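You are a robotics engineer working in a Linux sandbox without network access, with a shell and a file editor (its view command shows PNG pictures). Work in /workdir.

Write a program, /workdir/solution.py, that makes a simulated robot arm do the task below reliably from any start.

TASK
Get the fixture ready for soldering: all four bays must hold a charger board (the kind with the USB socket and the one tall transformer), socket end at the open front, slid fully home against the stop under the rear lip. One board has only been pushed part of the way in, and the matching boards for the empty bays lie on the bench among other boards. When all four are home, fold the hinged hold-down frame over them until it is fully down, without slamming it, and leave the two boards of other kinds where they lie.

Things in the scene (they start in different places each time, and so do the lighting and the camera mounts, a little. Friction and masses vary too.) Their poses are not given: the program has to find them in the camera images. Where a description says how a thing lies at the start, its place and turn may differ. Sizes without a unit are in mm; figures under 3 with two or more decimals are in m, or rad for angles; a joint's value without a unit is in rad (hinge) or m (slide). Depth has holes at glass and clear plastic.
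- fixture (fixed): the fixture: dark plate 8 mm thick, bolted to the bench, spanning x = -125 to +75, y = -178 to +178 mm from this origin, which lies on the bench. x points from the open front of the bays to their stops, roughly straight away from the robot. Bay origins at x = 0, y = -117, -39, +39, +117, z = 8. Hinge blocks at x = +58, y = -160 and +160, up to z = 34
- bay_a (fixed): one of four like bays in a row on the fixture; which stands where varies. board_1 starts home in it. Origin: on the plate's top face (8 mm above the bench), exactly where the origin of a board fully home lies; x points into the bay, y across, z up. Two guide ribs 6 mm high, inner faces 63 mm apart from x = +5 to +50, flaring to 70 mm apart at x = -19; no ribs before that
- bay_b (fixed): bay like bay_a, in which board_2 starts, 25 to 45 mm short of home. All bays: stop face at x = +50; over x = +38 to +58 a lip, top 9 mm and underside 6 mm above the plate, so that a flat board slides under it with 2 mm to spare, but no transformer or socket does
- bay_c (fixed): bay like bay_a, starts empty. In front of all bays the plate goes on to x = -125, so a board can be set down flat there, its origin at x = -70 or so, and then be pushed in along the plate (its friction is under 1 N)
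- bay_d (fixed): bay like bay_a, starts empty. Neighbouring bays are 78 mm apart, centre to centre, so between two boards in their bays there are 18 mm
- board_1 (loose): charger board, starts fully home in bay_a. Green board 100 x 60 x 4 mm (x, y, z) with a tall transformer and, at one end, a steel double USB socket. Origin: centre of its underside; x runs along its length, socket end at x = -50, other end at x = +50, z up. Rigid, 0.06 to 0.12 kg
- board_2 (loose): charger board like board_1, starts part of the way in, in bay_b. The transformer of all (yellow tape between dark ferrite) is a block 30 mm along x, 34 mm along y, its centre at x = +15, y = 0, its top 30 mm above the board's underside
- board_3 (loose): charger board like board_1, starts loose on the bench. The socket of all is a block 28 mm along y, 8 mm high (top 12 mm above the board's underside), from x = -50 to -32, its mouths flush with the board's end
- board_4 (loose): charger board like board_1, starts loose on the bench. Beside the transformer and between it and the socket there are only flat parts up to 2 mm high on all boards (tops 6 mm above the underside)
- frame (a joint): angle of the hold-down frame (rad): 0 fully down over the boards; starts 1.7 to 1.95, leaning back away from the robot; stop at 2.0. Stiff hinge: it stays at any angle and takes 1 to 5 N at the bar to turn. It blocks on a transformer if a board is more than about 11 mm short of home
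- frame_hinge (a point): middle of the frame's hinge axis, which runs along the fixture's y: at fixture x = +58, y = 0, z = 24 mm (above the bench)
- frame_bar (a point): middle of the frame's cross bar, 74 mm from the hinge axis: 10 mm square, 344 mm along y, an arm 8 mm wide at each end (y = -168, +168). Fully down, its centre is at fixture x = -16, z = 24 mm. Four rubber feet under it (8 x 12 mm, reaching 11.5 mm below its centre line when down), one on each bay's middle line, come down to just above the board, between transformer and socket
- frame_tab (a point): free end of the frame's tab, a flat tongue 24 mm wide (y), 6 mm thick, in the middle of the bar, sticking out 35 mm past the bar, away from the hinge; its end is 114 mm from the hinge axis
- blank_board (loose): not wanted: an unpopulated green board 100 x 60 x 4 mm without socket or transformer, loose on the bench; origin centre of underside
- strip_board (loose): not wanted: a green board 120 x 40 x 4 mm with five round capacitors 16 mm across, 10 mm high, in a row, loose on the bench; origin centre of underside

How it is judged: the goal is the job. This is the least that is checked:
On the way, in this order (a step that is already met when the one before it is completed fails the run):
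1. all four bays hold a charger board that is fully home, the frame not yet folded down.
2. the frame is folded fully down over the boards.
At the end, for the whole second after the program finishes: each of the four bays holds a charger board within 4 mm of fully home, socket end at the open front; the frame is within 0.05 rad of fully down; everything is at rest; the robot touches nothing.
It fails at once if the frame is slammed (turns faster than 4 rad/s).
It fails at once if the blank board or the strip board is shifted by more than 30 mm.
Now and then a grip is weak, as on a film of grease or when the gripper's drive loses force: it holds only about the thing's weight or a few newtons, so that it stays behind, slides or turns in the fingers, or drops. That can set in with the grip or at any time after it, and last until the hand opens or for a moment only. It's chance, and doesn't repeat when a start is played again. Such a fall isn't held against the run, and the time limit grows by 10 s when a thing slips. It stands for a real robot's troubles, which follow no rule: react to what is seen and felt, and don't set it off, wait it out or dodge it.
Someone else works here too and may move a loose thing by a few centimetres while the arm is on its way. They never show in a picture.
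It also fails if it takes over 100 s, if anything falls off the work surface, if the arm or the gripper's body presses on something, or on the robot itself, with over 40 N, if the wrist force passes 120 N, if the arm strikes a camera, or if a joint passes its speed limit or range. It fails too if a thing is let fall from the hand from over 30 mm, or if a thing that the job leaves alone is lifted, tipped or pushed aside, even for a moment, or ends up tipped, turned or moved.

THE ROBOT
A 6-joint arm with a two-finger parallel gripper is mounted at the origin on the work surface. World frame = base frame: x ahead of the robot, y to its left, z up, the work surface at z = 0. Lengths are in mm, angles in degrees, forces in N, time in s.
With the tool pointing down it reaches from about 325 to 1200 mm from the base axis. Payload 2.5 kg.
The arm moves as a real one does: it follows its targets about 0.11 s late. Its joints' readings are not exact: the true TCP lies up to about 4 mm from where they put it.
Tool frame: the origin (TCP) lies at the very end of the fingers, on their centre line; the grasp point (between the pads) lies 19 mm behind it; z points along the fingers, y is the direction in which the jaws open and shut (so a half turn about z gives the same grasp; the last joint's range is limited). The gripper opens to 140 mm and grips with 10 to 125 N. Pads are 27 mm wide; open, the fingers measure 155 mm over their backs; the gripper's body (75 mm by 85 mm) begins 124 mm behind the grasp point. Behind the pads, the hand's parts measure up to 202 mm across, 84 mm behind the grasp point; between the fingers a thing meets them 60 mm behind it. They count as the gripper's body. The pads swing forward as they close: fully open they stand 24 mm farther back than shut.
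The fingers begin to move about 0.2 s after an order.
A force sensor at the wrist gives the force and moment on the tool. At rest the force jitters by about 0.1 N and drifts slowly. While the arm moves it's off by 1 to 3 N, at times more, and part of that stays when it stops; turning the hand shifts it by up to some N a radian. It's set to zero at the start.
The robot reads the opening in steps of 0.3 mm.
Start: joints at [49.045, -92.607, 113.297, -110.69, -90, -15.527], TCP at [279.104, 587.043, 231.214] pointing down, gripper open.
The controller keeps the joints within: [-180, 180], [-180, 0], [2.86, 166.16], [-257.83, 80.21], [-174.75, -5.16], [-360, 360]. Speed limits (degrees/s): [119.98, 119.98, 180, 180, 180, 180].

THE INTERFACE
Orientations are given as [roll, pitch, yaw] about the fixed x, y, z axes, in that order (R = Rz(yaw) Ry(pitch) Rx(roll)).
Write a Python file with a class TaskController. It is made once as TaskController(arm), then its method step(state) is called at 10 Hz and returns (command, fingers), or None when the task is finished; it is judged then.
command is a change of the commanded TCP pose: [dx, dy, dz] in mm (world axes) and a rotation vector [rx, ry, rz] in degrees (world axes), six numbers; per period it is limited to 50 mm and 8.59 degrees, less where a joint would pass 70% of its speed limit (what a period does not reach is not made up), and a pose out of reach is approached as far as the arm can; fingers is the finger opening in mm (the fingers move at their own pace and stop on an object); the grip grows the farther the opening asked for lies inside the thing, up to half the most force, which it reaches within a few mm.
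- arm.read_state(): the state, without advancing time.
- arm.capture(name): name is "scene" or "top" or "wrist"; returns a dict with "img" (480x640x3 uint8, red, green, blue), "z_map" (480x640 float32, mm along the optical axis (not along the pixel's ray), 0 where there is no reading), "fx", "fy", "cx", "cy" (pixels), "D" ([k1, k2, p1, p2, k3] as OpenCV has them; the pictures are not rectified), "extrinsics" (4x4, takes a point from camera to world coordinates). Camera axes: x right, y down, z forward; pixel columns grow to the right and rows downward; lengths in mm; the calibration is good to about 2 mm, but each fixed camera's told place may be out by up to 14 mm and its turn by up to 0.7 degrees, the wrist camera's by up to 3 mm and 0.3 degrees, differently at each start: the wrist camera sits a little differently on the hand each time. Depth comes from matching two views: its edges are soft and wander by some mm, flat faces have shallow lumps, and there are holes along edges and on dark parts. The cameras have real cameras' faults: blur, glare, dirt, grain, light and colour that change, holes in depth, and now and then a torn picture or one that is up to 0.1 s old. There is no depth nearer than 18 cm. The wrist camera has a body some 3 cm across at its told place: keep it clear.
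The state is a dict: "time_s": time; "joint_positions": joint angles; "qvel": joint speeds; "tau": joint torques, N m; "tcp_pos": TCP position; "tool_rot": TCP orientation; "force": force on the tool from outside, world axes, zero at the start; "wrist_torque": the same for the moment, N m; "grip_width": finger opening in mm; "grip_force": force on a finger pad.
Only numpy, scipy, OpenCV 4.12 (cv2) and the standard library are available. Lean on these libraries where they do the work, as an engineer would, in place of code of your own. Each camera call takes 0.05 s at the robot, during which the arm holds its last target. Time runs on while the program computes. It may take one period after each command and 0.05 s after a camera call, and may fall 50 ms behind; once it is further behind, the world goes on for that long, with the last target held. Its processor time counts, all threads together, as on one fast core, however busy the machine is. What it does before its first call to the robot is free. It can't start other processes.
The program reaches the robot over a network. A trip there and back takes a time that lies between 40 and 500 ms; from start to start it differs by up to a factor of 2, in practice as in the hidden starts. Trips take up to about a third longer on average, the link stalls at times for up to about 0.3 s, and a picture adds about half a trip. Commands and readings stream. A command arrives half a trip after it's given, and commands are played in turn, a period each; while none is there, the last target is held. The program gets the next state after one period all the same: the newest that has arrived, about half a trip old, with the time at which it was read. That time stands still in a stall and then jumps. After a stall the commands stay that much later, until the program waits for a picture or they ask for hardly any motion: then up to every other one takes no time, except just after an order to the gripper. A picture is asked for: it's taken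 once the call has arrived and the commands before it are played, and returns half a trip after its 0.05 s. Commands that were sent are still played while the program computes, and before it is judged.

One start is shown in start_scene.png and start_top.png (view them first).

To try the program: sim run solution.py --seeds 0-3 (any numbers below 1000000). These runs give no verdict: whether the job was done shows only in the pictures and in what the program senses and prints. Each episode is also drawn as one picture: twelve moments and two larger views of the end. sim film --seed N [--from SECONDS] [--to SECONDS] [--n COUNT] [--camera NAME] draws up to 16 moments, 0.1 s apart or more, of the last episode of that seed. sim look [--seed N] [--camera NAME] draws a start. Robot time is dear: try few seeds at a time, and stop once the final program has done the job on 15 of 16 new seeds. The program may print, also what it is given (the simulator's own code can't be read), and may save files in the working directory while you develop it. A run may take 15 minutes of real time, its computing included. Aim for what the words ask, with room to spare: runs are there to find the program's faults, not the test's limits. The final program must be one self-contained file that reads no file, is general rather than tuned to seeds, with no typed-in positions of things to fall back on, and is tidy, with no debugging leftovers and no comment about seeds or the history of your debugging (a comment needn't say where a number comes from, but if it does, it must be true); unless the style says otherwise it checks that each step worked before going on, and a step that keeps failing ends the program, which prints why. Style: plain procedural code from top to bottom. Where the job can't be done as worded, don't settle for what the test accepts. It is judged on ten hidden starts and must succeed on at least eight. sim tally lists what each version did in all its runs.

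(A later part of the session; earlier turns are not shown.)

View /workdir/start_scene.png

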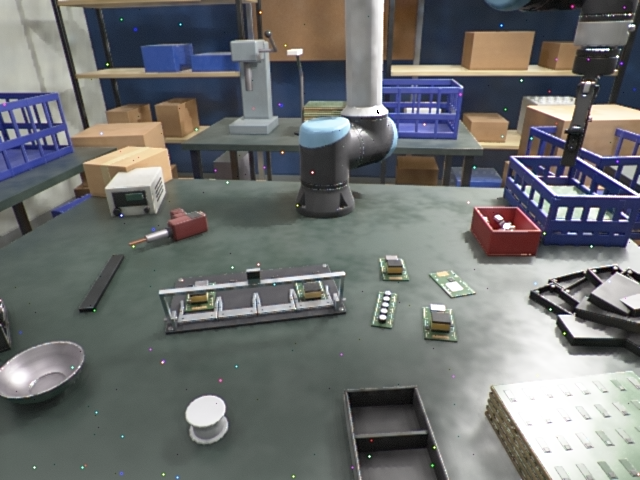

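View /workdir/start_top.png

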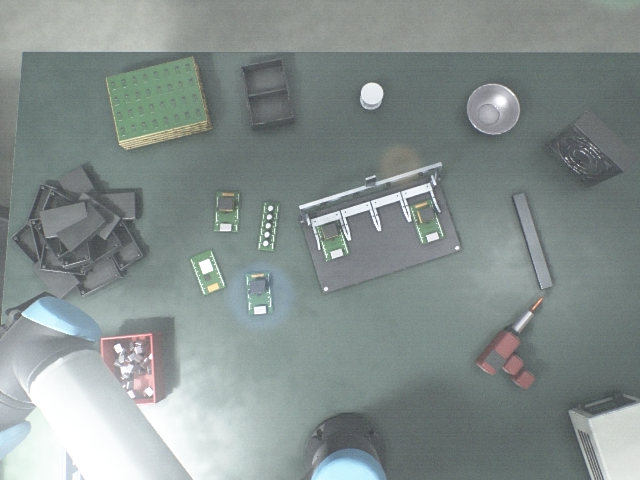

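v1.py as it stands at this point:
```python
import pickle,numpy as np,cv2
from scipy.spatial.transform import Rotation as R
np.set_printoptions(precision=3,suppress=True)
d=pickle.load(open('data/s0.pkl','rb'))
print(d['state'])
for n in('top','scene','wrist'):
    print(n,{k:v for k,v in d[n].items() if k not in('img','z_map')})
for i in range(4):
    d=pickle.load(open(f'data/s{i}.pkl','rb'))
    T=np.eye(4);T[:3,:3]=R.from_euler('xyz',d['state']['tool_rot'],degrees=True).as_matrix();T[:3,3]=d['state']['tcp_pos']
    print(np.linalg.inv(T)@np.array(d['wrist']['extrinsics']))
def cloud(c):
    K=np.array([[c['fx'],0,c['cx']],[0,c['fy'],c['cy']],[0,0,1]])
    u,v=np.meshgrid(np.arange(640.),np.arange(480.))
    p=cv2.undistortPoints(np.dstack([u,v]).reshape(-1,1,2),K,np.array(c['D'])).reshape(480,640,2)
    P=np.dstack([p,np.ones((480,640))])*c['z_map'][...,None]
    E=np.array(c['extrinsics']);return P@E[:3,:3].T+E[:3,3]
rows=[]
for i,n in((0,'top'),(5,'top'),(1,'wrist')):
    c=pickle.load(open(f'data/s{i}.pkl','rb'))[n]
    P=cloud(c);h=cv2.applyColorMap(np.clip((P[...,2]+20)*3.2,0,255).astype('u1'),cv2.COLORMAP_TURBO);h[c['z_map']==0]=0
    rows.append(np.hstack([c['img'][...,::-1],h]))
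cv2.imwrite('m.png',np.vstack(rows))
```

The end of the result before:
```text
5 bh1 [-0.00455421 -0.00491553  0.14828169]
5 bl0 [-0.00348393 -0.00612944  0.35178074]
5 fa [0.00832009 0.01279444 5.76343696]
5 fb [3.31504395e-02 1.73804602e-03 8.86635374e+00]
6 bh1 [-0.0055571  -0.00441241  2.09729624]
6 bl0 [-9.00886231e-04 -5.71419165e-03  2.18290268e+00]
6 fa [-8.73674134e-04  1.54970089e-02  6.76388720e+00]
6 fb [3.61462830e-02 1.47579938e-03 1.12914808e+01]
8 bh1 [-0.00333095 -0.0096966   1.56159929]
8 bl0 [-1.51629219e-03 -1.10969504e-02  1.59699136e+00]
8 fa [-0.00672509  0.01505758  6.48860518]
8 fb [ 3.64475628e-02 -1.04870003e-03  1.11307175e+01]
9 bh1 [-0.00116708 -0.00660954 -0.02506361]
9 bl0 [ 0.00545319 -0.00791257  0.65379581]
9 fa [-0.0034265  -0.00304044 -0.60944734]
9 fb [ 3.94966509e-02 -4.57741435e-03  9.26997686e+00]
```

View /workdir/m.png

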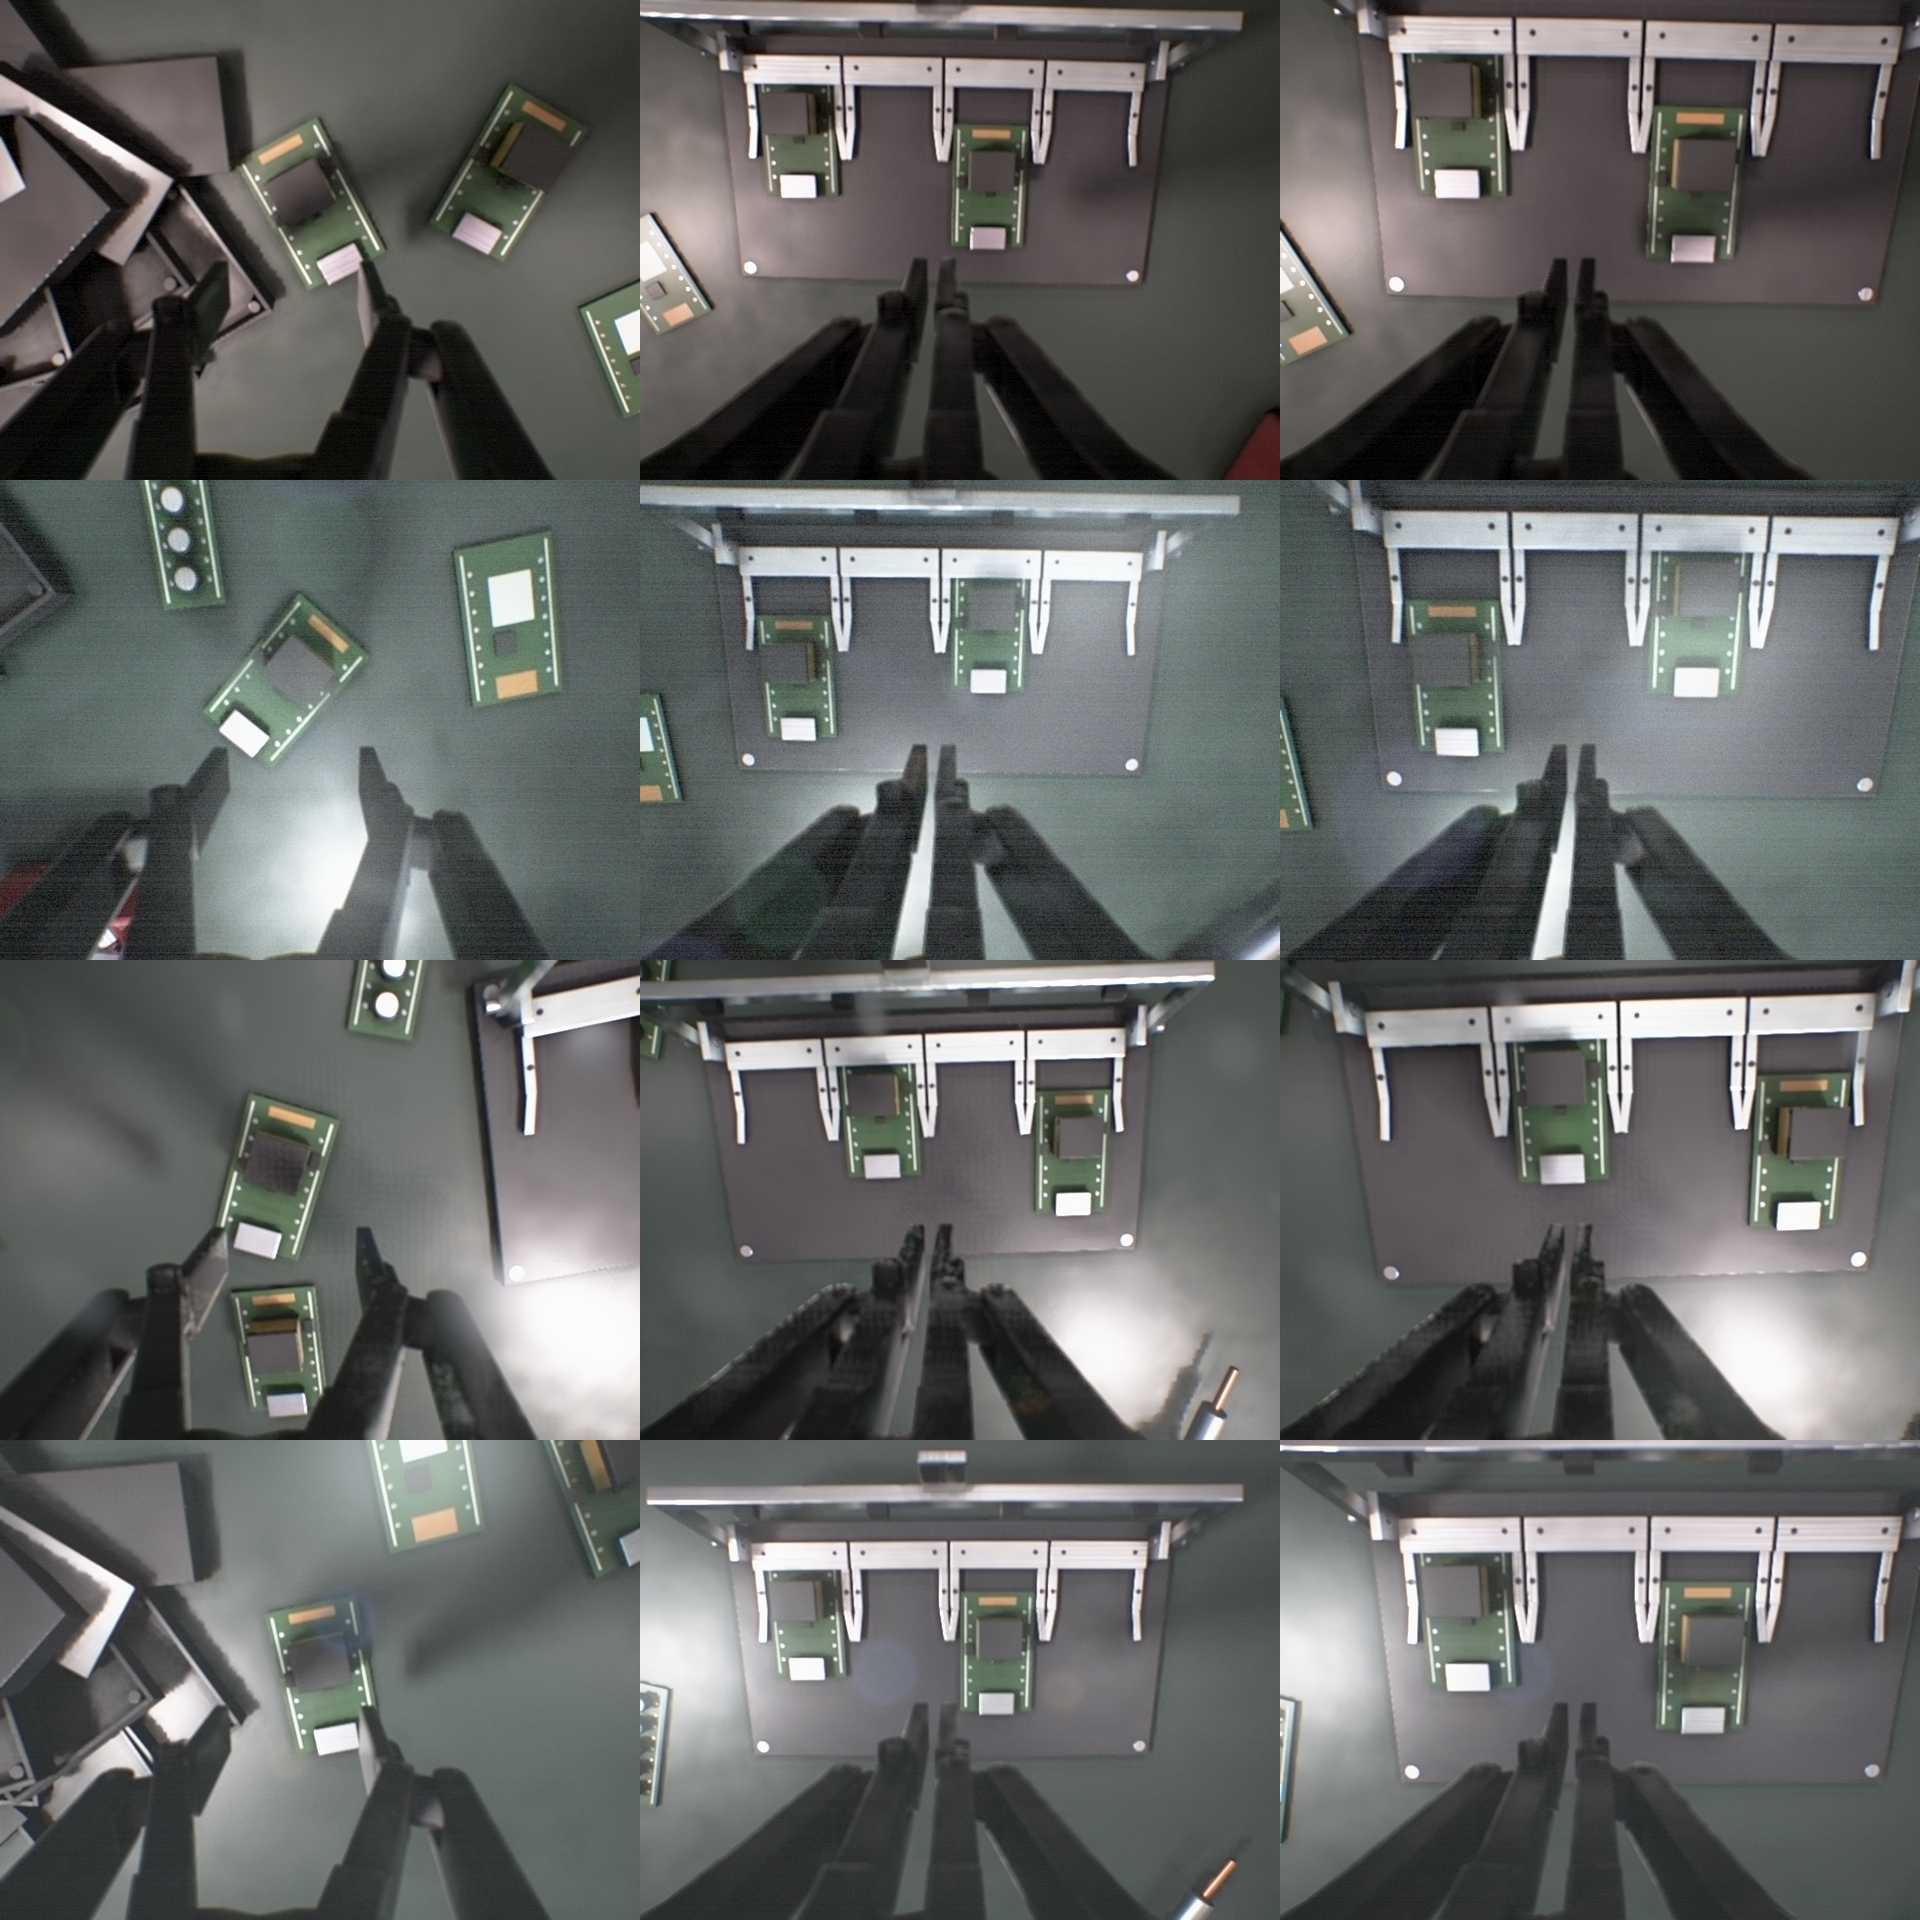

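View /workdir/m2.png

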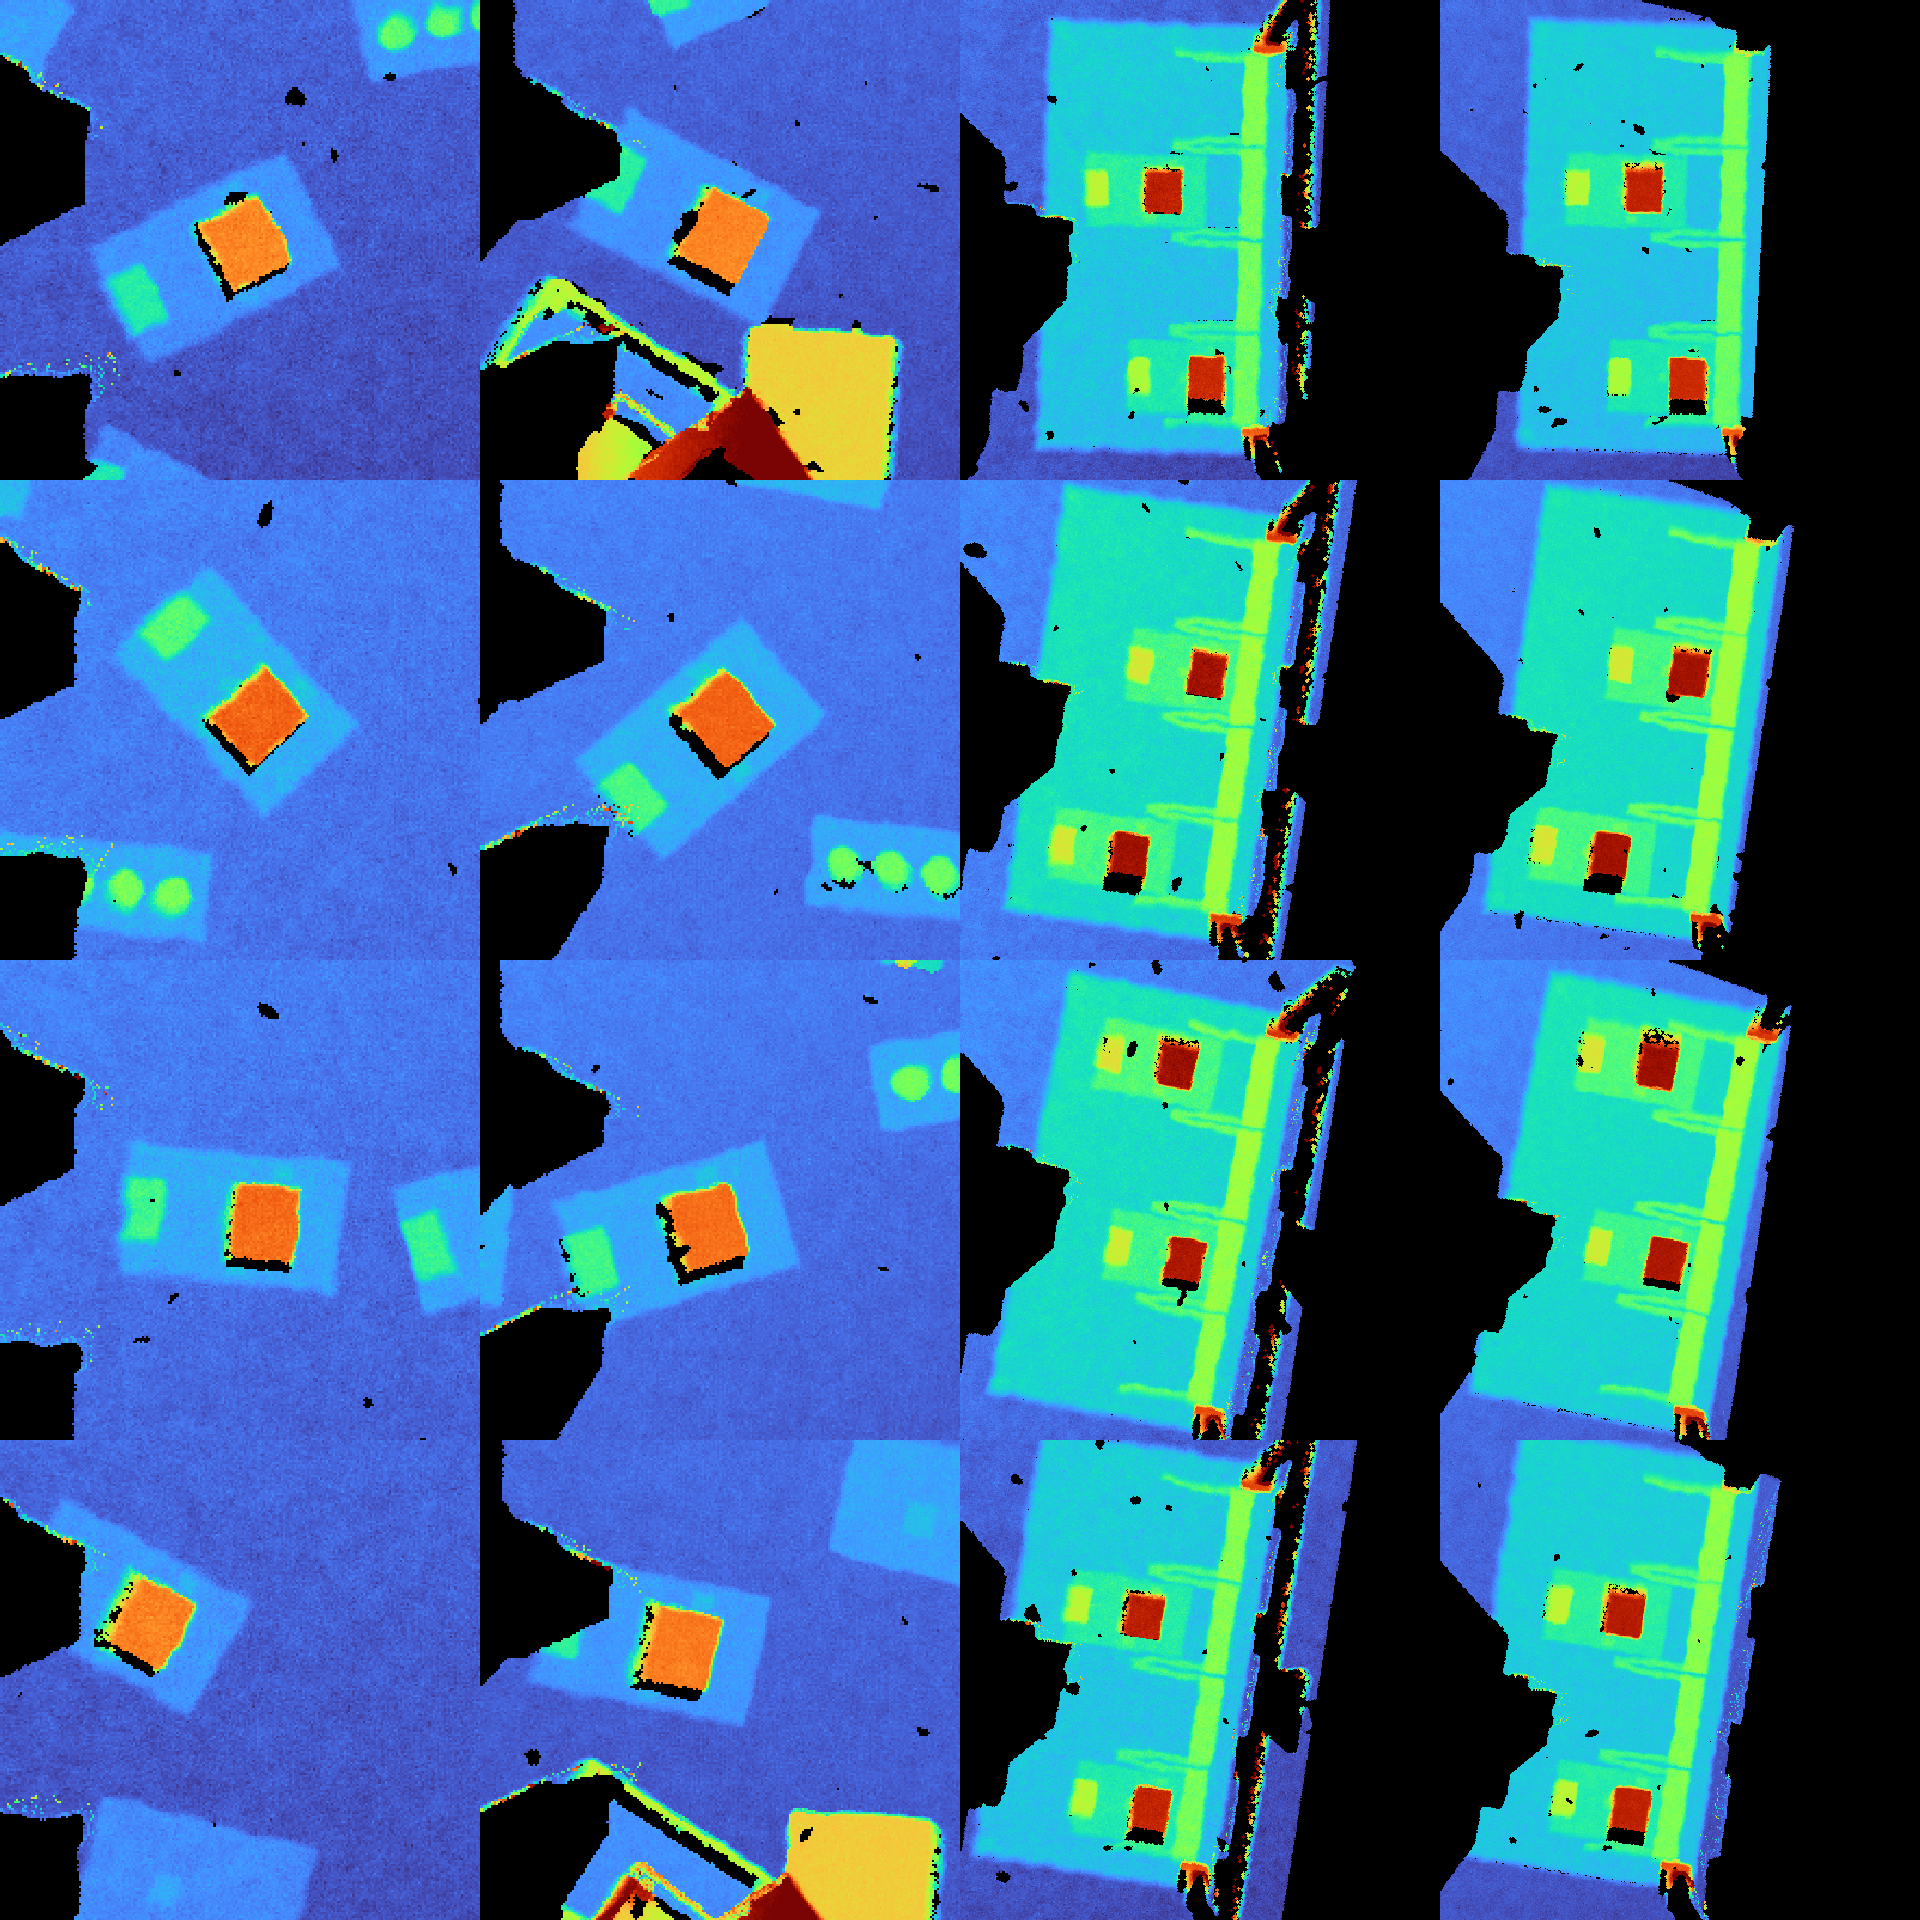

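```bash
cd /workdir; cat > solution.py <<'E'
"""Load four charger boards into the soldering fixture and fold its frame down.

The top camera says roughly where things are. Exact poses come from fitting height models to
the wrist camera's depth points. Loose boards are carried by the transformer to the mouth of a
bay, and every board is pushed home with the fingertips until the stop is felt.

Lengths are in mm, angles in degrees, forces in N. A pose is [x, y, z, yaw]. Functions that take
robot time are generators, which yield one (command, fingers) pair per period.
"""
from types import SimpleNamespace

import cv2
import numpy as np
from scipy import ndimage
from scipy.optimize import least_squares
from scipy.spatial.transform import Rotation

cv2.setNumThreads(1)

# The fixture, with z counted from the plate's top face. A box is (x0, x1, y0, y1, top).
PLATE = 8
BAYS = (-117, -39, 39, 117)
RIB = ((5, 38, 34.5), (-7, 5, 35.4), (-19, -7, 37.1))  # x0, x1, distance from the bay's middle
FIXTURE_BOXES = (
    [(-125, 75, -178, 178, 0)]
    + [(38, 58, y - 37.5, y + 37.5, 9) for y in BAYS]
    + [(x0, x1, y + side * out - 3, y + side * out + 3, 6)
       for y in BAYS for side in (-1, 1) for x0, x1, out in RIB])
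HINGE_X, HINGE_Z = 58, 16
TAB_HALF, BAR_HALF = 3, 5  # half thicknesses

# A charger board, with z counted from its underside.
BOARD_BOXES = [(-50, 50, -30, 30, 4), (-50, -32, -14, 14, 12), (0, 30, -17, 17, 30)]
BOARD_TOP, SOCKET_X = 4, -50
TRANSFORMER_X, TRANSFORMER_TOP, TRANSFORMER_WIDTH = 15, 30, 34

# The hand and how it works.
PERIOD = 0.1
PAD_HALF = 13.5
NEAREST_REACH = 340
OPEN, GRIP, PUSHER = 58, 28, 8  # finger openings
GRIP_X, GRIP_Z = 11, 11  # fingertips on a held board
PUSH_Z = 5.5  # fingertips above the plate when pushing
SET_DOWN_X, RELEASE_X = -75, -50  # a board's origin in front of its bay
TRAVEL_Z = 160  # fingertips clear the raised frame
CARRY_Z = 62  # a held board clears all other boards
FOLD_RADIUS = 97  # where the fingertips bear on the frame's tab
HOME_TOLERANCE = 2.0
DOWN_TOLERANCE = 1.4
TRIES = 4
MODEL_CELL = 0.5


class StepFailed(Exception):
    """A step keeps failing, so the job ends."""


# ---------------------------------------------------------------- geometry

def wrap(angle):
    return (angle + 180) % 360 - 180


def turn(yaw):
    return Rotation.from_euler("z", yaw, degrees=True).as_matrix()


def offset(pose, x, y, z):
    """The world pose at (x, y, z) in the frame of `pose`."""
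    return np.r_[pose[:3] + turn(pose[3]) @ [x, y, z], pose[3]]


def local(pose, points):
    """World points in the frame of `pose`."""
    return (points - pose[:3]) @ turn(pose[3])


def relative(pose, other):
    return np.r_[local(pose, other[:3]), wrap(other[3] - pose[3])]


def at_height(pose, z):
    return np.r_[pose[:2], z, pose[3]]


def within(points, x0, x1, y0, y1):
    x, y = points[..., 0], points[..., 1]
    return (x > x0) & (x < x1) & (y > y0) & (y < y1)


def on_fixture(fixture, pose):
    return within(relative(fixture, pose), -140, 110, -190, 190)


# ---------------------------------------------------------------- vision

def draw_model(boxes, ground, half_x, half_y, cell, blur):
    """Blurred height image of boxes, with the origin in its middle."""
    axes = [np.arange(-half, half, cell) + cell / 2 for half in (half_x, half_y)]
    grid = np.dstack(np.meshgrid(*axes))
    image = np.full(grid.shape[:2], ground, np.float32)
    for *outline, top in boxes:
        image[within(grid, *outline)] = top
    return cv2.GaussianBlur(image, (0, 0), blur / cell)


FIXTURE_MODELS = [draw_model(FIXTURE_BOXES, -PLATE, 170, 220, MODEL_CELL, blur)
                  for blur in (9, 4, 1.3)]
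BOARD_MODELS = [draw_model(BOARD_BOXES, 0, 70, 50, MODEL_CELL, blur) for blur in (2.5, 1.2)]


def depth_points(shot):
    """World points of every other pixel that has depth."""
    rows, cols = np.nonzero(shot["z_map"] > 0)
    keep = (rows + cols) % 2 == 0
    rows, cols = rows[keep], cols[keep]
    if len(rows) == 0:
        return np.empty((0, 3))
    matrix = np.array([[shot["fx"], 0, shot["cx"]], [0, shot["fy"], shot["cy"]], [0, 0, 1]])
    pixels = np.c_[cols, rows].astype(np.float32)[:, None]
    rays = cv2.undistortPoints(pixels, matrix, np.asarray(shot["D"], float))[:, 0]
    points = np.c_[rays, np.ones(len(rays))] * shot["z_map"][rows, cols, None]
    extrinsics = np.asarray(shot["extrinsics"])
    return points @ extrinsics[:3, :3].T + extrinsics[:3, 3]


def height_map(points, cell):
    """Mean height per cell with the holes filled, and the world (x, y) of its first cell."""
    corner = points[:, :2].min(axis=0)
    cols, rows = np.round((points[:, :2] - corner) / cell).astype(int).T
    shape = rows.max() + 1, cols.max() + 1
    index = np.ravel_multi_index((rows, cols), shape)
    count = np.bincount(index, minlength=np.prod(shape)).reshape(shape)
    total = np.bincount(index, points[:, 2], np.prod(shape)).reshape(shape)
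    nearest = ndimage.distance_transform_edt(count == 0, return_distances=False, return_indices=True)
    return (total / np.maximum(count, 1))[tuple(nearest)].astype(np.float32), corner


def overview(shot):
    """The top camera's points on and just over the bench, levelled on the bench."""
    points = depth_points(shot)
    sample = points[abs(points[:, 2]) < 35][::10]
    basis = np.c_[sample[:, :2], np.ones(len(sample))]
    plane = np.array([0, 0, np.median(sample[:, 2])])
    for band in (12, 8, 5, 4):
        near = abs(basis @ plane - sample[:, 2]) < band
        plane = np.linalg.lstsq(basis[near], sample[near, 2], rcond=None)[0]
    points[:, 2] -= points[:, :2] @ plane[:2] + plane[2]
    return points[(points[:, 2] > -20) & (points[:, 2] < TRAVEL_Z)]


def spot_fixture(points):
    """Rough pose of the plate with its raised frame in an overview, or None."""
    cell, size, ceiling = 5, 280, 45
    heights, corner = height_map(np.minimum(points, [np.inf, np.inf, ceiling]), cell)
    raised_bar = (64, 86, -172, 172, ceiling - PLATE)
    template = draw_model(FIXTURE_BOXES + [raised_bar], -PLATE, 150, 200, cell, cell)
    middle = (np.array(template.shape[::-1]) - 1) / 2
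    best_score, best_pose = 0.45, None
    for yaw in range(-60, 61, 3):
        spin = turn(yaw)[:2, :2]
        shift = np.array(heights.shape[::-1]) / 2 - spin @ [size / 2, size / 2]
        turned = cv2.warpAffine(heights, np.c_[spin, shift], (size, size),
                                flags=cv2.INTER_LINEAR | cv2.WARP_INVERSE_MAP)
        _, score, _, place = cv2.minMaxLoc(cv2.matchTemplate(turned, template, cv2.TM_CCOEFF_NORMED))
        if score > best_score:
            best_score = score
            best_pose = np.r_[corner + cell * (spin @ (place + middle) + shift), PLATE, yaw]
    return best_pose


def spot_transformers(points, cell, blur):
    """Tops (x, y, z) of the bumps that look like a transformer, the likeliest first."""
    heights, corner = height_map(points, cell)
    half = round(34 / cell)
    radius = cell * np.hypot(*np.mgrid[-half:half + 1, -half:half + 1])
    bump = np.float32(radius < 18) * (TRANSFORMER_TOP - BOARD_TOP)
    bump = cv2.GaussianBlur(bump, (0, 0), blur / cell)
    bump -= bump.mean()
    variance = cv2.blur(heights ** 2, bump.shape) - cv2.blur(heights, bump.shape) ** 2
    misfit = 1 + (variance - 2 * cv2.filter2D(heights, -1, bump / bump.size)) / bump.var()
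    rows, cols = np.nonzero((misfit == ndimage.minimum_filter(misfit, half)) & (misfit < 0.7))
    tops = np.c_[corner + cell * np.c_[cols, rows], cv2.medianBlur(heights, 5)[rows, cols]]
    return tops[np.argsort(misfit[rows, cols])]


def height_errors(params, points, model):
    """Heights of points over a model placed at params = [x, y, z, yaw, x slope, y slope]."""
    x, y, z = local(params, points).T
    index = np.array([y, x]) / MODEL_CELL + (np.array(model.shape)[:, None] - 1) / 2
    surface = ndimage.map_coordinates(model, index, output=float, order=1, mode="nearest")
    return z - params[4] * x - params[5] * y - surface


def fit_model(points, models, pose):
    """Fit coarse to fine. Returns the parameters of height_errors."""
    points = points[::len(points) // 6000 + 1]
    params = np.r_[pose, 0, 0]
    for model in models:
        params = least_squares(height_errors, params, args=(points, model),
                               loss="cauchy" if model is models[-1] else "soft_l1",
                               x_scale=[1, 1, 1, 1, 0.01, 0.01], ftol=1e-4, max_nfev=30).x
    return params


def agreement(points, model, params, outline):
    """Share of the points inside an outline of the placed model that lie on the model."""
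    points = points[within(local(params, points), *outline)]
    return np.mean(abs(height_errors(params, points, model)) < 2.5) if len(points) > 20 else 0.0


def fit_fixture(points, guess):
    """Exact pose of the fixture and the points levelled on its plate, or None."""
    near = local(guess, points)
    near = points[within(near, -160, 90, -210, 210) & (near[:, 2] < 18)]
    if len(near) < 3000:
        return None
    params = fit_model(near, FIXTURE_MODELS, guess)
    lip, apron = (40, 56, -150, 150), (-122, -25, -174, 174)
    ribs = [(-15, 30, y - 6, y + 6) for y in (-78, 0, 78)]
    shares = [agreement(near, FIXTURE_MODELS[-1], params, part) for part in (lip, apron, *ribs)]
    if shares[0] < 0.75 or shares[1] < 0.4 or np.median(shares[2:]) < 0.7:
        return None
    levelled = points.copy()
    levelled[:, 2] -= local(params, points)[:, :2] @ params[4:]
    return params[:4], levelled


def fit_board(points, top):
    """Pose of the charger board whose transformer's top is at `top`, or None if it is none."""
    near = points[np.linalg.norm(points[:, :2] - top[:2], axis=1) < 80]
    guesses = [offset(np.r_[top, yaw], -TRANSFORMER_X, 0, -TRANSFORMER_TOP)
               for yaw in range(-180, 180, 6)]
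    guess = min(guesses, key=lambda pose: np.minimum(
        abs(height_errors(np.r_[pose, 0, 0], near[::5], BOARD_MODELS[0])), 8).sum())
    near = near[within(local(guess, near), -58, 58, -38, 38)]
    if len(near) < 500:
        return None
    params = fit_model(near, BOARD_MODELS, guess)
    transformer, socket, deck = (3, 27, -14, 14), (-48, -34, -12, 12), (-28, -6, -26, 26)
    shares = [agreement(near, BOARD_MODELS[-1], params, part) for part in (transformer, socket, deck)]
    return params[:4] if min(shares) > 0.55 else None


def find_boards(points, fixture):
    """Poses of the charger boards in a wrist view."""
    inside = local(fixture, points)
    low = points[:, 2] < 56
    if low.sum() < 3000:
        return []
    relief = inside[:, 2] - height_errors(np.r_[fixture, 0, 0], points, FIXTURE_MODELS[-1])
    bare = points[low & (relief < 0.3)]
    boards = [fit_board(bare, top) for top in spot_transformers(points[low], 2, 2)[:6]]
    return [board for board in boards if board is not None]


def lane_is_clear(points, fixture, bay):
    """Whether a bay and the plate in front of it are seen to be bare."""
    inside = local(fixture, points)
    heights = inside[within(inside, -120, 30, bay - 27, bay + 27), 2]
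    heights = heights[heights < 50]
    return len(heights) > 1000 and np.mean(heights > 2.5) < 0.03


def frame_angle(points, fixture):
    """Angle of the frame if its tab is seen nearly down, else None."""
    tab = local(offset(fixture, HINGE_X, 0, HINGE_Z + TAB_HALF), points)
    tab = tab[within(tab, -108, -84, -8, 8) & (tab[:, 2] > -8) & (tab[:, 2] < 60)]
    if len(tab) < 20:
        return None
    return np.degrees(np.median(np.arctan2(tab[:, 2], -tab[:, 0])))


def held_board_offset(points, hand):
    """Sideways offset of the held board as the camera sees it, or None if it has slipped."""
    nose = local(offset(hand, -GRIP_X, 0, -GRIP_Z), points)
    nose = nose[within(nose, 35, 46, -40, 40) & (abs(nose[:, 2] - BOARD_TOP) < 5)]
    if len(nose) < 300 or abs(np.median(nose[:, 2]) - BOARD_TOP) > 2:
        return None
    right, left = np.percentile(nose[:, 1], [2, 98])
    return (left + right) / 2 if 50 < left - right < 64 else None


# ---------------------------------------------------------------- motion

def measured_pose(robot):
    return np.r_[robot.state["tcp_pos"], robot.state["tool_rot"][2]]


def step_to(robot, pose):
    change = pose - robot.target
    robot.target = pose
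    yield [*change[:3], 0, 0, change[3]], robot.fingers


def wait(robot, periods):
    for _ in range(periods):
        yield from step_to(robot, robot.target)


def move(robot, goal, speed=300, stop=None):
    """Move smoothly along a line at a mean speed. Returns False if `stop` cut the move short."""
    start = robot.target
    change = np.r_[goal[:3], wrap(goal[3])] - start
    distance = np.linalg.norm(change[:3])
    duration = max(distance / speed, abs(change[3]) / 48, np.sqrt(distance / 280))
    for share in np.linspace(0, 1, int(np.ceil(duration / PERIOD)) + 1)[1:]:
        yield from step_to(robot, start + change * (1 - np.cos(np.pi * share)) / 2)
        if stop is not None and stop():
            return False
    return True


def settle(robot):
    """Wait for the arm to arrive. If it could not, carry on from where it is."""
    yield from wait(robot, 2)
    for _ in range(15):
        error = relative(robot.target, measured_pose(robot))
        if np.linalg.norm(error[:3]) < 0.4 and abs(error[3]) < 0.15:
            return
        yield from wait(robot, 1)
    robot.target = measured_pose(robot)


def set_fingers(robot, opening):
    """Order an opening and wait until the fingers are there or have closed on something."""
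    robot.fingers = opening
    for _ in range(20):
        width, force = robot.state["grip_width"], robot.state["grip_force"]
        if abs(width - opening) < 1.5 or (width > opening and force > 20):
            return
        yield from wait(robot, 1)


def move_guarded(robot, goal, speed, limit=12):
    """Move where no firm contact is expected. On one, stop there and return False."""
    rest = np.array(robot.state["force"])
    free = yield from move(robot, goal, speed,
                           lambda: np.linalg.norm(robot.state["force"] - rest) > limit)
    if not free:
        yield from step_to(robot, np.r_[robot.state["tcp_pos"], robot.target[3]])
    return free


def press(robot, goal, limit, speed=5):
    """Creep towards `goal` until something resists with `limit`, then ease off. Returns if it did."""
    yield from settle(robot)
    rest = np.array(robot.state["force"])
    start = robot.target
    distance = np.linalg.norm(goal[:3] - start[:3])
    direction = np.r_[goal[:3] - start[:3], 0] / distance
    travel, last_reading = 0.0, None
    while travel < distance + 4 * speed * PERIOD:
        if (rest - robot.state["force"]) @ direction[:3] > limit:
            reached = (measured_pose(robot) - start) @ direction
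            yield from step_to(robot, start + direction * (reached - 1))
            return True
        if robot.state["time_s"] != last_reading:  # no advance while the link stalls
            travel += speed * PERIOD
        last_reading = robot.state["time_s"]
        yield from step_to(robot, start + direction * min(travel, distance))
    return False


def rise(robot):
    yield from move(robot, at_height(robot.target, TRAVEL_Z))


def look_from(robot, pose):
    """Go to a pose, or as near to it as the arm reaches, and return the wrist camera's points."""
    stretch = max(1, NEAREST_REACH / np.linalg.norm(pose[:2]))
    yield from move(robot, np.r_[pose[:2] * stretch, pose[2:]])
    yield from settle(robot)
    return depth_points(robot.arm.capture("wrist"))


# ---------------------------------------------------------------- steps of the job

def scan_bench(robot):
    """Rough pose of the fixture and likely places of charger boards, from the top camera."""
    for _ in range(TRIES):
        points = overview(robot.arm.capture("top"))
        fixture = spot_fixture(points)
        if fixture is not None:
            return fixture, loose_places(points, fixture)
    raise StepFailed("the top camera does not show the fixture")


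def loose_places(points, fixture):
    places = [np.r_[top, fixture[3]] for top in spot_transformers(points, 4, 5)]
    return [place for place in places if not on_fixture(fixture, place)][:3]


def view_fixture(robot, fixture, attempt):
    """Look at the fixture, from a different spot at each attempt. Returns as fit_fixture."""
    x, y = ((-90, 10), (-105, -20), (-75, 40), (-115, 25))[attempt % 4]
    points = yield from look_from(robot, at_height(offset(fixture, x, y, 0), TRAVEL_Z))
    return fit_fixture(points, fixture)


def survey(robot, fixture):
    """Returns the fixture's pose, {bay: its board's x}, the clear bays and the boards lying askew."""
    robot.fingers = PUSHER
    for attempt in range(2 * TRIES):
        view = yield from view_fixture(robot, fixture, attempt)
        if view is None:
            continue
        fixture, points = view
        seated, askew = {}, []
        for board in find_boards(points, fixture):
            x, y, z, yaw = relative(fixture, board)
            bay = min(BAYS, key=lambda middle: abs(middle - y))
            nose = y + 50 * np.sin(np.radians(yaw))
            if -80 < x < 5 and abs(nose - bay) < 4.5 and abs(yaw) < 7 and z < 2:
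                seated[bay] = x
            elif on_fixture(fixture, board):
                askew.append(board)
        clear = [bay for bay in BAYS if lane_is_clear(points, fixture, bay)]
        if (askew and attempt > 0) or len(seated) + len(clear) == len(BAYS):
            return fixture, seated, clear, askew
    raise StepFailed("cannot make out what lies in the fixture's bays")


def push_home(robot, fixture, bay, x):
    """Push the board at x in a bay against the stop, with the fingertips on its socket."""
    touch = SOCKET_X - PAD_HALF
    yield from move(robot, offset(fixture, x + touch - 8, bay, 35))
    yield from set_fingers(robot, PUSHER)
    felt = False
    if (yield from move_guarded(robot, offset(fixture, x + touch - 8, bay, PUSH_Z), 50)):
        if (yield from move_guarded(robot, offset(fixture, touch - 5, bay, PUSH_Z), 30, limit=8)):
            felt = yield from press(robot, offset(fixture, touch + 7, bay, PUSH_Z), 4)
        yield from move(robot, offset(robot.target, -6, 0, 0))
    yield from rise(robot)
    return felt


def approach_board(robot, fixture, place):
    """Find the charger board near a place and line up over it. Returns its pose, or None."""
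    robot.fingers = OPEN
    viewpoint, lined_up, misses = at_height(offset(place, -70, 0, 0), TRAVEL_Z), False, 0
    for _ in range(2 * TRIES):
        points = yield from look_from(robot, viewpoint)
        boards = [board for board in find_boards(points, fixture)
                  if np.linalg.norm(board[:2] - place[:2]) < 100 and not is_seated(fixture, board)]
        if boards:
            board = min(boards, key=lambda pose: np.linalg.norm(pose[:2] - place[:2]))
            if lined_up and np.linalg.norm(relative(place, board)) < 8:
                return board
            place, viewpoint, lined_up = board, offset(board, -45, 0, 62), True
        elif misses < 2:
            misses += 1
            yield from rise(robot)
            viewpoint = at_height(offset(place, -110, 30 * (-1) ** misses, 0), TRAVEL_Z)
            lined_up = False
        else:
            break
    yield from rise(robot)
    return None


def find_loose_board(robot, fixture, places):
    """Work through the likely places, taking new ones from the top camera when they run out."""
    for _ in range(2 * TRIES):
        if not places:
            places += loose_places(overview(robot.arm.capture("top")), fixture)
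        if places:
            board = yield from approach_board(robot, fixture, places.pop(0))
            if board is not None:
                return board
    raise StepFailed("found no charger board for an empty bay")


def holding(robot):
    return abs(robot.state["grip_width"] - TRANSFORMER_WIDTH) < 4


def pick(robot, board):
    """Grip a board by its transformer and lift it. Returns whether it is in the hand."""
    yield from move(robot, offset(board, GRIP_X, 0, TRANSFORMER_TOP + 10))
    if not (yield from move_guarded(robot, offset(board, GRIP_X, 0, GRIP_Z), 40)):
        return False
    yield from set_fingers(robot, GRIP)
    yield from wait(robot, 2)
    if not holding(robot):
        return False
    yield from move(robot, at_height(robot.target, CARRY_Z), 100)
    return holding(robot)


def deliver(robot, fixture, bay):
    """Carry the held board round the frame into the mouth of a bay. Returns if it stayed in hand."""
    x, y, z, _ = relative(fixture, robot.target)
    front = SET_DOWN_X + GRIP_X
    route = [offset(fixture, front, bay, z)]
    if x > front:
        route.insert(0, np.r_[offset(fixture, front, y, z)[:3], robot.target[3]])
    for goal in route:
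        if not (yield from move(robot, goal, 220, lambda: not holding(robot))):
            return False
    points = yield from look_from(robot, robot.target)
    aside = held_board_offset(points, robot.target)
    if not holding(robot):
        return False
    if aside is None:
        print("the board has shifted in the fingers; setting it down by feel")
        yield from press(robot, offset(fixture, front, bay, GRIP_Z - 3), 4, speed=12)
        return True
    yield from move_guarded(robot, offset(fixture, front, bay - aside, GRIP_Z + 3), 50)
    if (yield from press(robot, offset(fixture, front, bay - aside, GRIP_Z - 3), 3)):
        yield from settle(robot)
        yield from move_guarded(robot, offset(robot.target, RELEASE_X - SET_DOWN_X, 0, 0), 30, limit=8)
    return True


def load_bays(robot, fixture, places):
    """Survey the fixture and put right what is wrong, until four boards are seen to be home."""
    for _ in range(3 * TRIES):
        fixture, seated, clear, askew = yield from survey(robot, fixture)
        short = {bay: x for bay, x in seated.items() if x < -HOME_TOLERANCE}
        if len(seated) == len(BAYS) and not short:
            return fixture
        if not askew:
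            for bay, x in short.items():
                if not (yield from push_home(robot, fixture, bay, x)):
                    print("did not feel the stop of the bay at y =", bay)
        if len(seated) < len(BAYS):
            places[:0] = askew[:1]
            board = yield from find_loose_board(robot, fixture, places)
            free = clear or [bay for bay in BAYS if bay not in seated]
            bay = max(free, key=lambda middle: abs(middle - relative(fixture, board)[1]))
            if not ((yield from pick(robot, board)) and (yield from deliver(robot, fixture, bay))):
                print("the board is not in the hand; looking for it again")
                if not on_fixture(fixture, measured_pose(robot)):
                    places.insert(0, measured_pose(robot))
            yield from set_fingers(robot, OPEN)
            yield from rise(robot)
    raise StepFailed("the boards are still not all home after many tries")


def fold_pose(fixture, angle):
    """Hand pose at which the fingertips' near edge lies on the tab of the frame at an angle."""
    sin, cos = np.sin(np.radians(angle)), np.cos(np.radians(angle))
    return offset(fixture, HINGE_X - FOLD_RADIUS * cos + TAB_HALF * sin + PAD_HALF, 0,
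                  HINGE_Z + FOLD_RADIUS * sin + TAB_HALF * cos)


def fold_frame(robot, fixture):
    """Reach behind the tab, draw the frame upright, lead it down its arc and press it shut."""
    for attempt in range(TRIES):
        behind = offset(fold_pose(fixture, 90), 55, 0, -8)
        yield from move(robot, at_height(behind, TRAVEL_Z))
        if ((yield from move_guarded(robot, behind, 80))
                and (yield from move_guarded(robot, fold_pose(fixture, 90), 45, limit=20))):
            rest = np.array(robot.state["force"])
            for angle in 5 + 85 * (1 + np.cos(np.linspace(0, np.pi, 30))) / 2:
                if np.linalg.norm(robot.state["force"] - rest) > 20:
                    break
                yield from step_to(robot, fold_pose(fixture, angle))
            else:
                yield from press(robot, offset(fold_pose(fixture, 0), 0, 0, -4), 10)
        yield from rise(robot)
        for retake in range(TRIES):
            view = yield from view_fixture(robot, fixture, attempt + retake)
            angle = None if view is None else frame_angle(view[1], view[0])
            if angle is not None:
                break
        if angle is not None and angle < DOWN_TOLERANCE:
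            return
        print("the frame is not seen fully down; its angle:", angle)
    raise StepFailed("the frame does not go fully down")


def job(robot):
    robot.target = measured_pose(robot)
    try:
        fixture, places = scan_bench(robot)
        fixture = yield from load_bays(robot, fixture, places)
        yield from fold_frame(robot, fixture)
        print("done: four boards are home and the frame is down")
    except StepFailed as reason:
        print("giving up:", reason)


class TaskController:
    def __init__(self, arm):
        self.robot = SimpleNamespace(arm=arm, state=None, target=None, fingers=PUSHER)
        self.steps = job(self.robot)

    def step(self, state):
        self.robot.state = state
        return next(self.steps, None)
E
python3 - <<'E'
s=open('/workdir/solution.py').read()
s=s.replace('''            x, y, z, yaw = relative(fixture, board)
            bay = min(BAYS, key=lambda middle: abs(middle - y))
            nose = y + 50 * np.sin(np.radians(yaw))
            if -80 < x < 5 and abs(nose - bay) < 4.5 and abs(yaw) < 7 and z < 2:
                seated[bay] = x
''','''            bay = bay_of(fixture, board)
            if bay is not None:
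                seated[bay] = relative(fixture, board)[0]
''')
s=s.replace("not is_seated(fixture, board)","bay_of(fixture, board) is None")
s=s.replace('''

# ---------------------------------------------------------------- vision
''','''

def bay_of(fixture, board):
    """The bay that a board lies flat in, or is lined up to be pushed into, or None."""
    x, _, z, yaw = relative(fixture, board)
    nose = relative(fixture, offset(board, 50, 0, 0))[1]
    bay = min(BAYS, key=lambda middle: abs(middle - nose))
    return bay if -80 < x < 5 and abs(nose - bay) < 4.5 and abs(yaw) < 7 and z < 2 else None


# ---------------------------------------------------------------- vision
''')
open('/workdir/solution.py','w').write(s)
E
cat > t1.py <<'E'
from solution import *
import pickle,time
np.set_printoptions(precision=1,suppress=True,linewidth=200)
for i in range(10):
    t=time.process_time();P=overview(pickle.load(open(f'data/s{i}.pkl','rb'))['top']);f=spot_fixture(P);print(i,f,*loose_places(P,f),round(time.process_time()-t,2))
rng=np.random.default_rng(0)
for s in (5,6,8,9):
    D=pickle.load(open(f'data/w{s}.pkl','rb'));g=np.r_[D['f'][:2],8,D['f'][2]]
    for k in('fa','fb'):
        t=time.process_time();P=depth_points(D[k]);f,L=fit_fixture(P,g);B=find_boards(L,f)
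        print(s,k,g,f,*[relative(f,b) for b in B],[lane_is_clear(L,f,b) for b in BAYS],round(time.process_time()-t,2))
        r=[fit_fixture(P,f+rng.uniform(-1,1,4)*[25,25,4,4]) for _ in range(12)]
        print('   fails',sum(x is None for x in r),np.abs([x[0]-f for x in r if x]).max(0))
    for k in('bh0','bl0','bh1','bl1'):
        print('  ',k,*find_boards(depth_points(D[k]),f))
    print('  top',*loose_places(overview(D['top']),f))
E
OMP_NUM_THREADS=1 python3 t1.py
```

```text
0 [652.  -31.3   8.   -3. ] [453.4 418.6  30.5  -3. ] [625.4 358.6  29.2  -3. ] [437.4 234.6   9.2  -3. ] 0.12
1 [595.6  60.6   8.   18. ] [543.  445.9  26.5  18. ] [503.  309.9  27.8  18. ] [ 379.  -498.1   13.4   18. ] 0.12
2 [605.7 -20.8   8.    3. ] [411.9 198.3  30.4   3. ] [631.9 262.3  28.2   3. ] [ 547.9 -377.7   13.7    3. ] 0.12
3 [ 568.1 -294.5    8.   -15. ] [368.3 272.9  26.6 -15. ] [548.3 384.9  29.1 -15. ] [528.3 332.9  13.3 -15. ] 0.12
4 [519.  -33.9   8.   -3. ] [381.8 370.2  28.6  -3. ] [629.8 242.2  28.8  -3. ] [ 421.8 -461.8   13.9   -3. ] 0.12
5 [576.6 -29.3   8.    3. ] [573.  332.3  29.    3. ] [549.  476.3  30.1   3. ] [ 633.  -475.7   14.9    3. ] 0.12
6 [612.5 -33.5   8.    9. ] [418.1 350.6  27.3   9. ] [598.1 346.6  26.4   9. ] [ 430.1 -505.4   10.     9. ] 0.12
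7 [548.3 -29.1   8.   -6. ] [519.3 312.   29.   -6. ] [675.3 244.   25.3  -6. ] [ 423.3 -460.    12.6   -6. ] 0.12
8 [627.1 -34.    8.    9. ] [402.3 271.7  26.3   9. ] [546.3 271.7  29.9   9. ] [714.3 203.7  10.5   9. ] 0.13
9 [609.8 -85.6   8.    9. ] [528.5 454.9  29.6   9. ] [656.5 282.9  30.    9. ] [472.5 170.9  11.7   9. ] 0.13
5 fa [576.3 -26.3   8.    3. ] [570.2 -28.3   7.4   1.7] [-40.6 -38.5   0.    0. ] [ -0.9 115.7  -0.1  -0.6] [np.True_, np.False_, np.True_, np.False_] 0.38
   fails 0 [0.1 0.2 0.  0.1]
5 fb [576.3 -26.3   8.    3. ] [571.  -28.3   7.3   1.9] [-41.1 -38.4  -0.    0.3] [ -0.3 117.1  -0.1   0.7] [np.True_, np.False_, np.True_, np.False_] 0.32
   fails 0 [0.2 0.3 0.  0.1]
   bh0 [559.5 337.7   1.  -26.7] [538.3 464.4   0.   28.1]
   bl0 [559.7 338.1   0.7 -26.9] [538.3 465.3  -0.1  28. ]
   bh1 [566.7  87.5   9.5   2.1] [559.  337.9  -0.2 -27.2] [538.7 464.6  -1.1  28.1]
   bl1 [559.3 338.5  -0.4 -27.2] [538.9 465.4  -1.4  27.7]
  top [552.9 475.1  28.4   1.9] [572.9 335.1  29.6   1.9] [ 640.9 -472.9   12.5    1.9]
6 fa [610.4 -33.8   8.    9. ] [596.2 -35.3   9.5   8.3] [ -1.1 -39.   -0.    0.1] [-43.1 118.   -0.1  -0. ] [np.True_, np.False_, np.True_, np.False_] 0.38
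   fails 0 [0.1 0.2 0.  0.1]
6 fb [610.4 -33.8   8.    9. ] [597.2 -35.4   9.5   8.2] [ -1.2 -38.6  -0.    1. ] [-43.8 117.8  -0.1   0.2] [np.True_, np.False_, np.True_, np.False_] 0.44
   fails 0 [0.1 0.3 0.  0.1]
   bh0 [410.8 358.1   1.8 -40.8]
   bl0 [411.3 358.4   1.8 -40.7]
   bh1 [593.4 331.8   2.   46.7] [538.4  73.1  11.5   7.7]
   bl1 [593.4 332.4   2.1  46.6]
  top [597.7 348.7  25.9   8.2] [421.7 352.7  28.4   8.2] [ 433.7 -503.3   11.9    8.2]
8 fa [625.2 -31.4   8.    9. ] [605.6 -23.5   9.2  10.9] [ -37.7 -117.4   -0.1    0.2] [-0.8 38.9 -0.1  0.2] [np.False_, np.True_, np.False_, np.True_] 0.33
   fails 0 [0.1 0.2 0.  0. ]
8 fb [625.2 -31.4   8.    9. ] [606.1 -23.2   9.1  10.8] [-1.2 39.1 -0.   0.5] [ -37.5 -116.7   -0.     0. ] [np.False_, np.True_, np.False_, np.True_] 0.47
   fails 0 [0.2 0.2 0.  0.1]
   bh0 [525.1 285.1   1.5 -15.9]
   bl0 [525.  285.9   1.3 -16.8]
   bh1 [396.4 283.3   1.3   5.9]
   bl1 [396.7 283.9   1.1   6. ]
  top [412.  282.5  28.5  10.8] [544.  274.5  26.1  10.8] [712.  198.5  10.7  10.8]
9 fa [613.3 -84.    8.    9. ] [577.  -96.6   7.6   9.3] [-31.7 -38.9   0.    0.3] [ -0.8 118.8   0.    0.3] [np.True_, np.False_, np.True_, np.False_] 0.38
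   fails 0 [0.4 0.3 0.1 0.1]
9 fb [613.3 -84.    8.    9. ] [577.3 -96.2   7.9   9.2] [-31.8 -39.6  -0.1  -0.1] [ -1.1 118.3   0.1  -0.2] [np.True_, np.False_, np.True_, np.False_] 0.39
   fails 0 [0.1 0.3 0.1 0.1]
   bh0 [497.7 435.9   0.1  11.5] [622.8 260.3   1.7  29.5]
   bl0 [497.8 436.7   0.4  11.3] [621.8 261.5   1.8  29.3]
   bh1 [557.8  17.    9.9   9.8]
   bl1
  top [636.6 267.7  30.8   9.2] [532.6 451.7  31.1   9.2] [ 436.6 -516.3   13.2    9.2]
```

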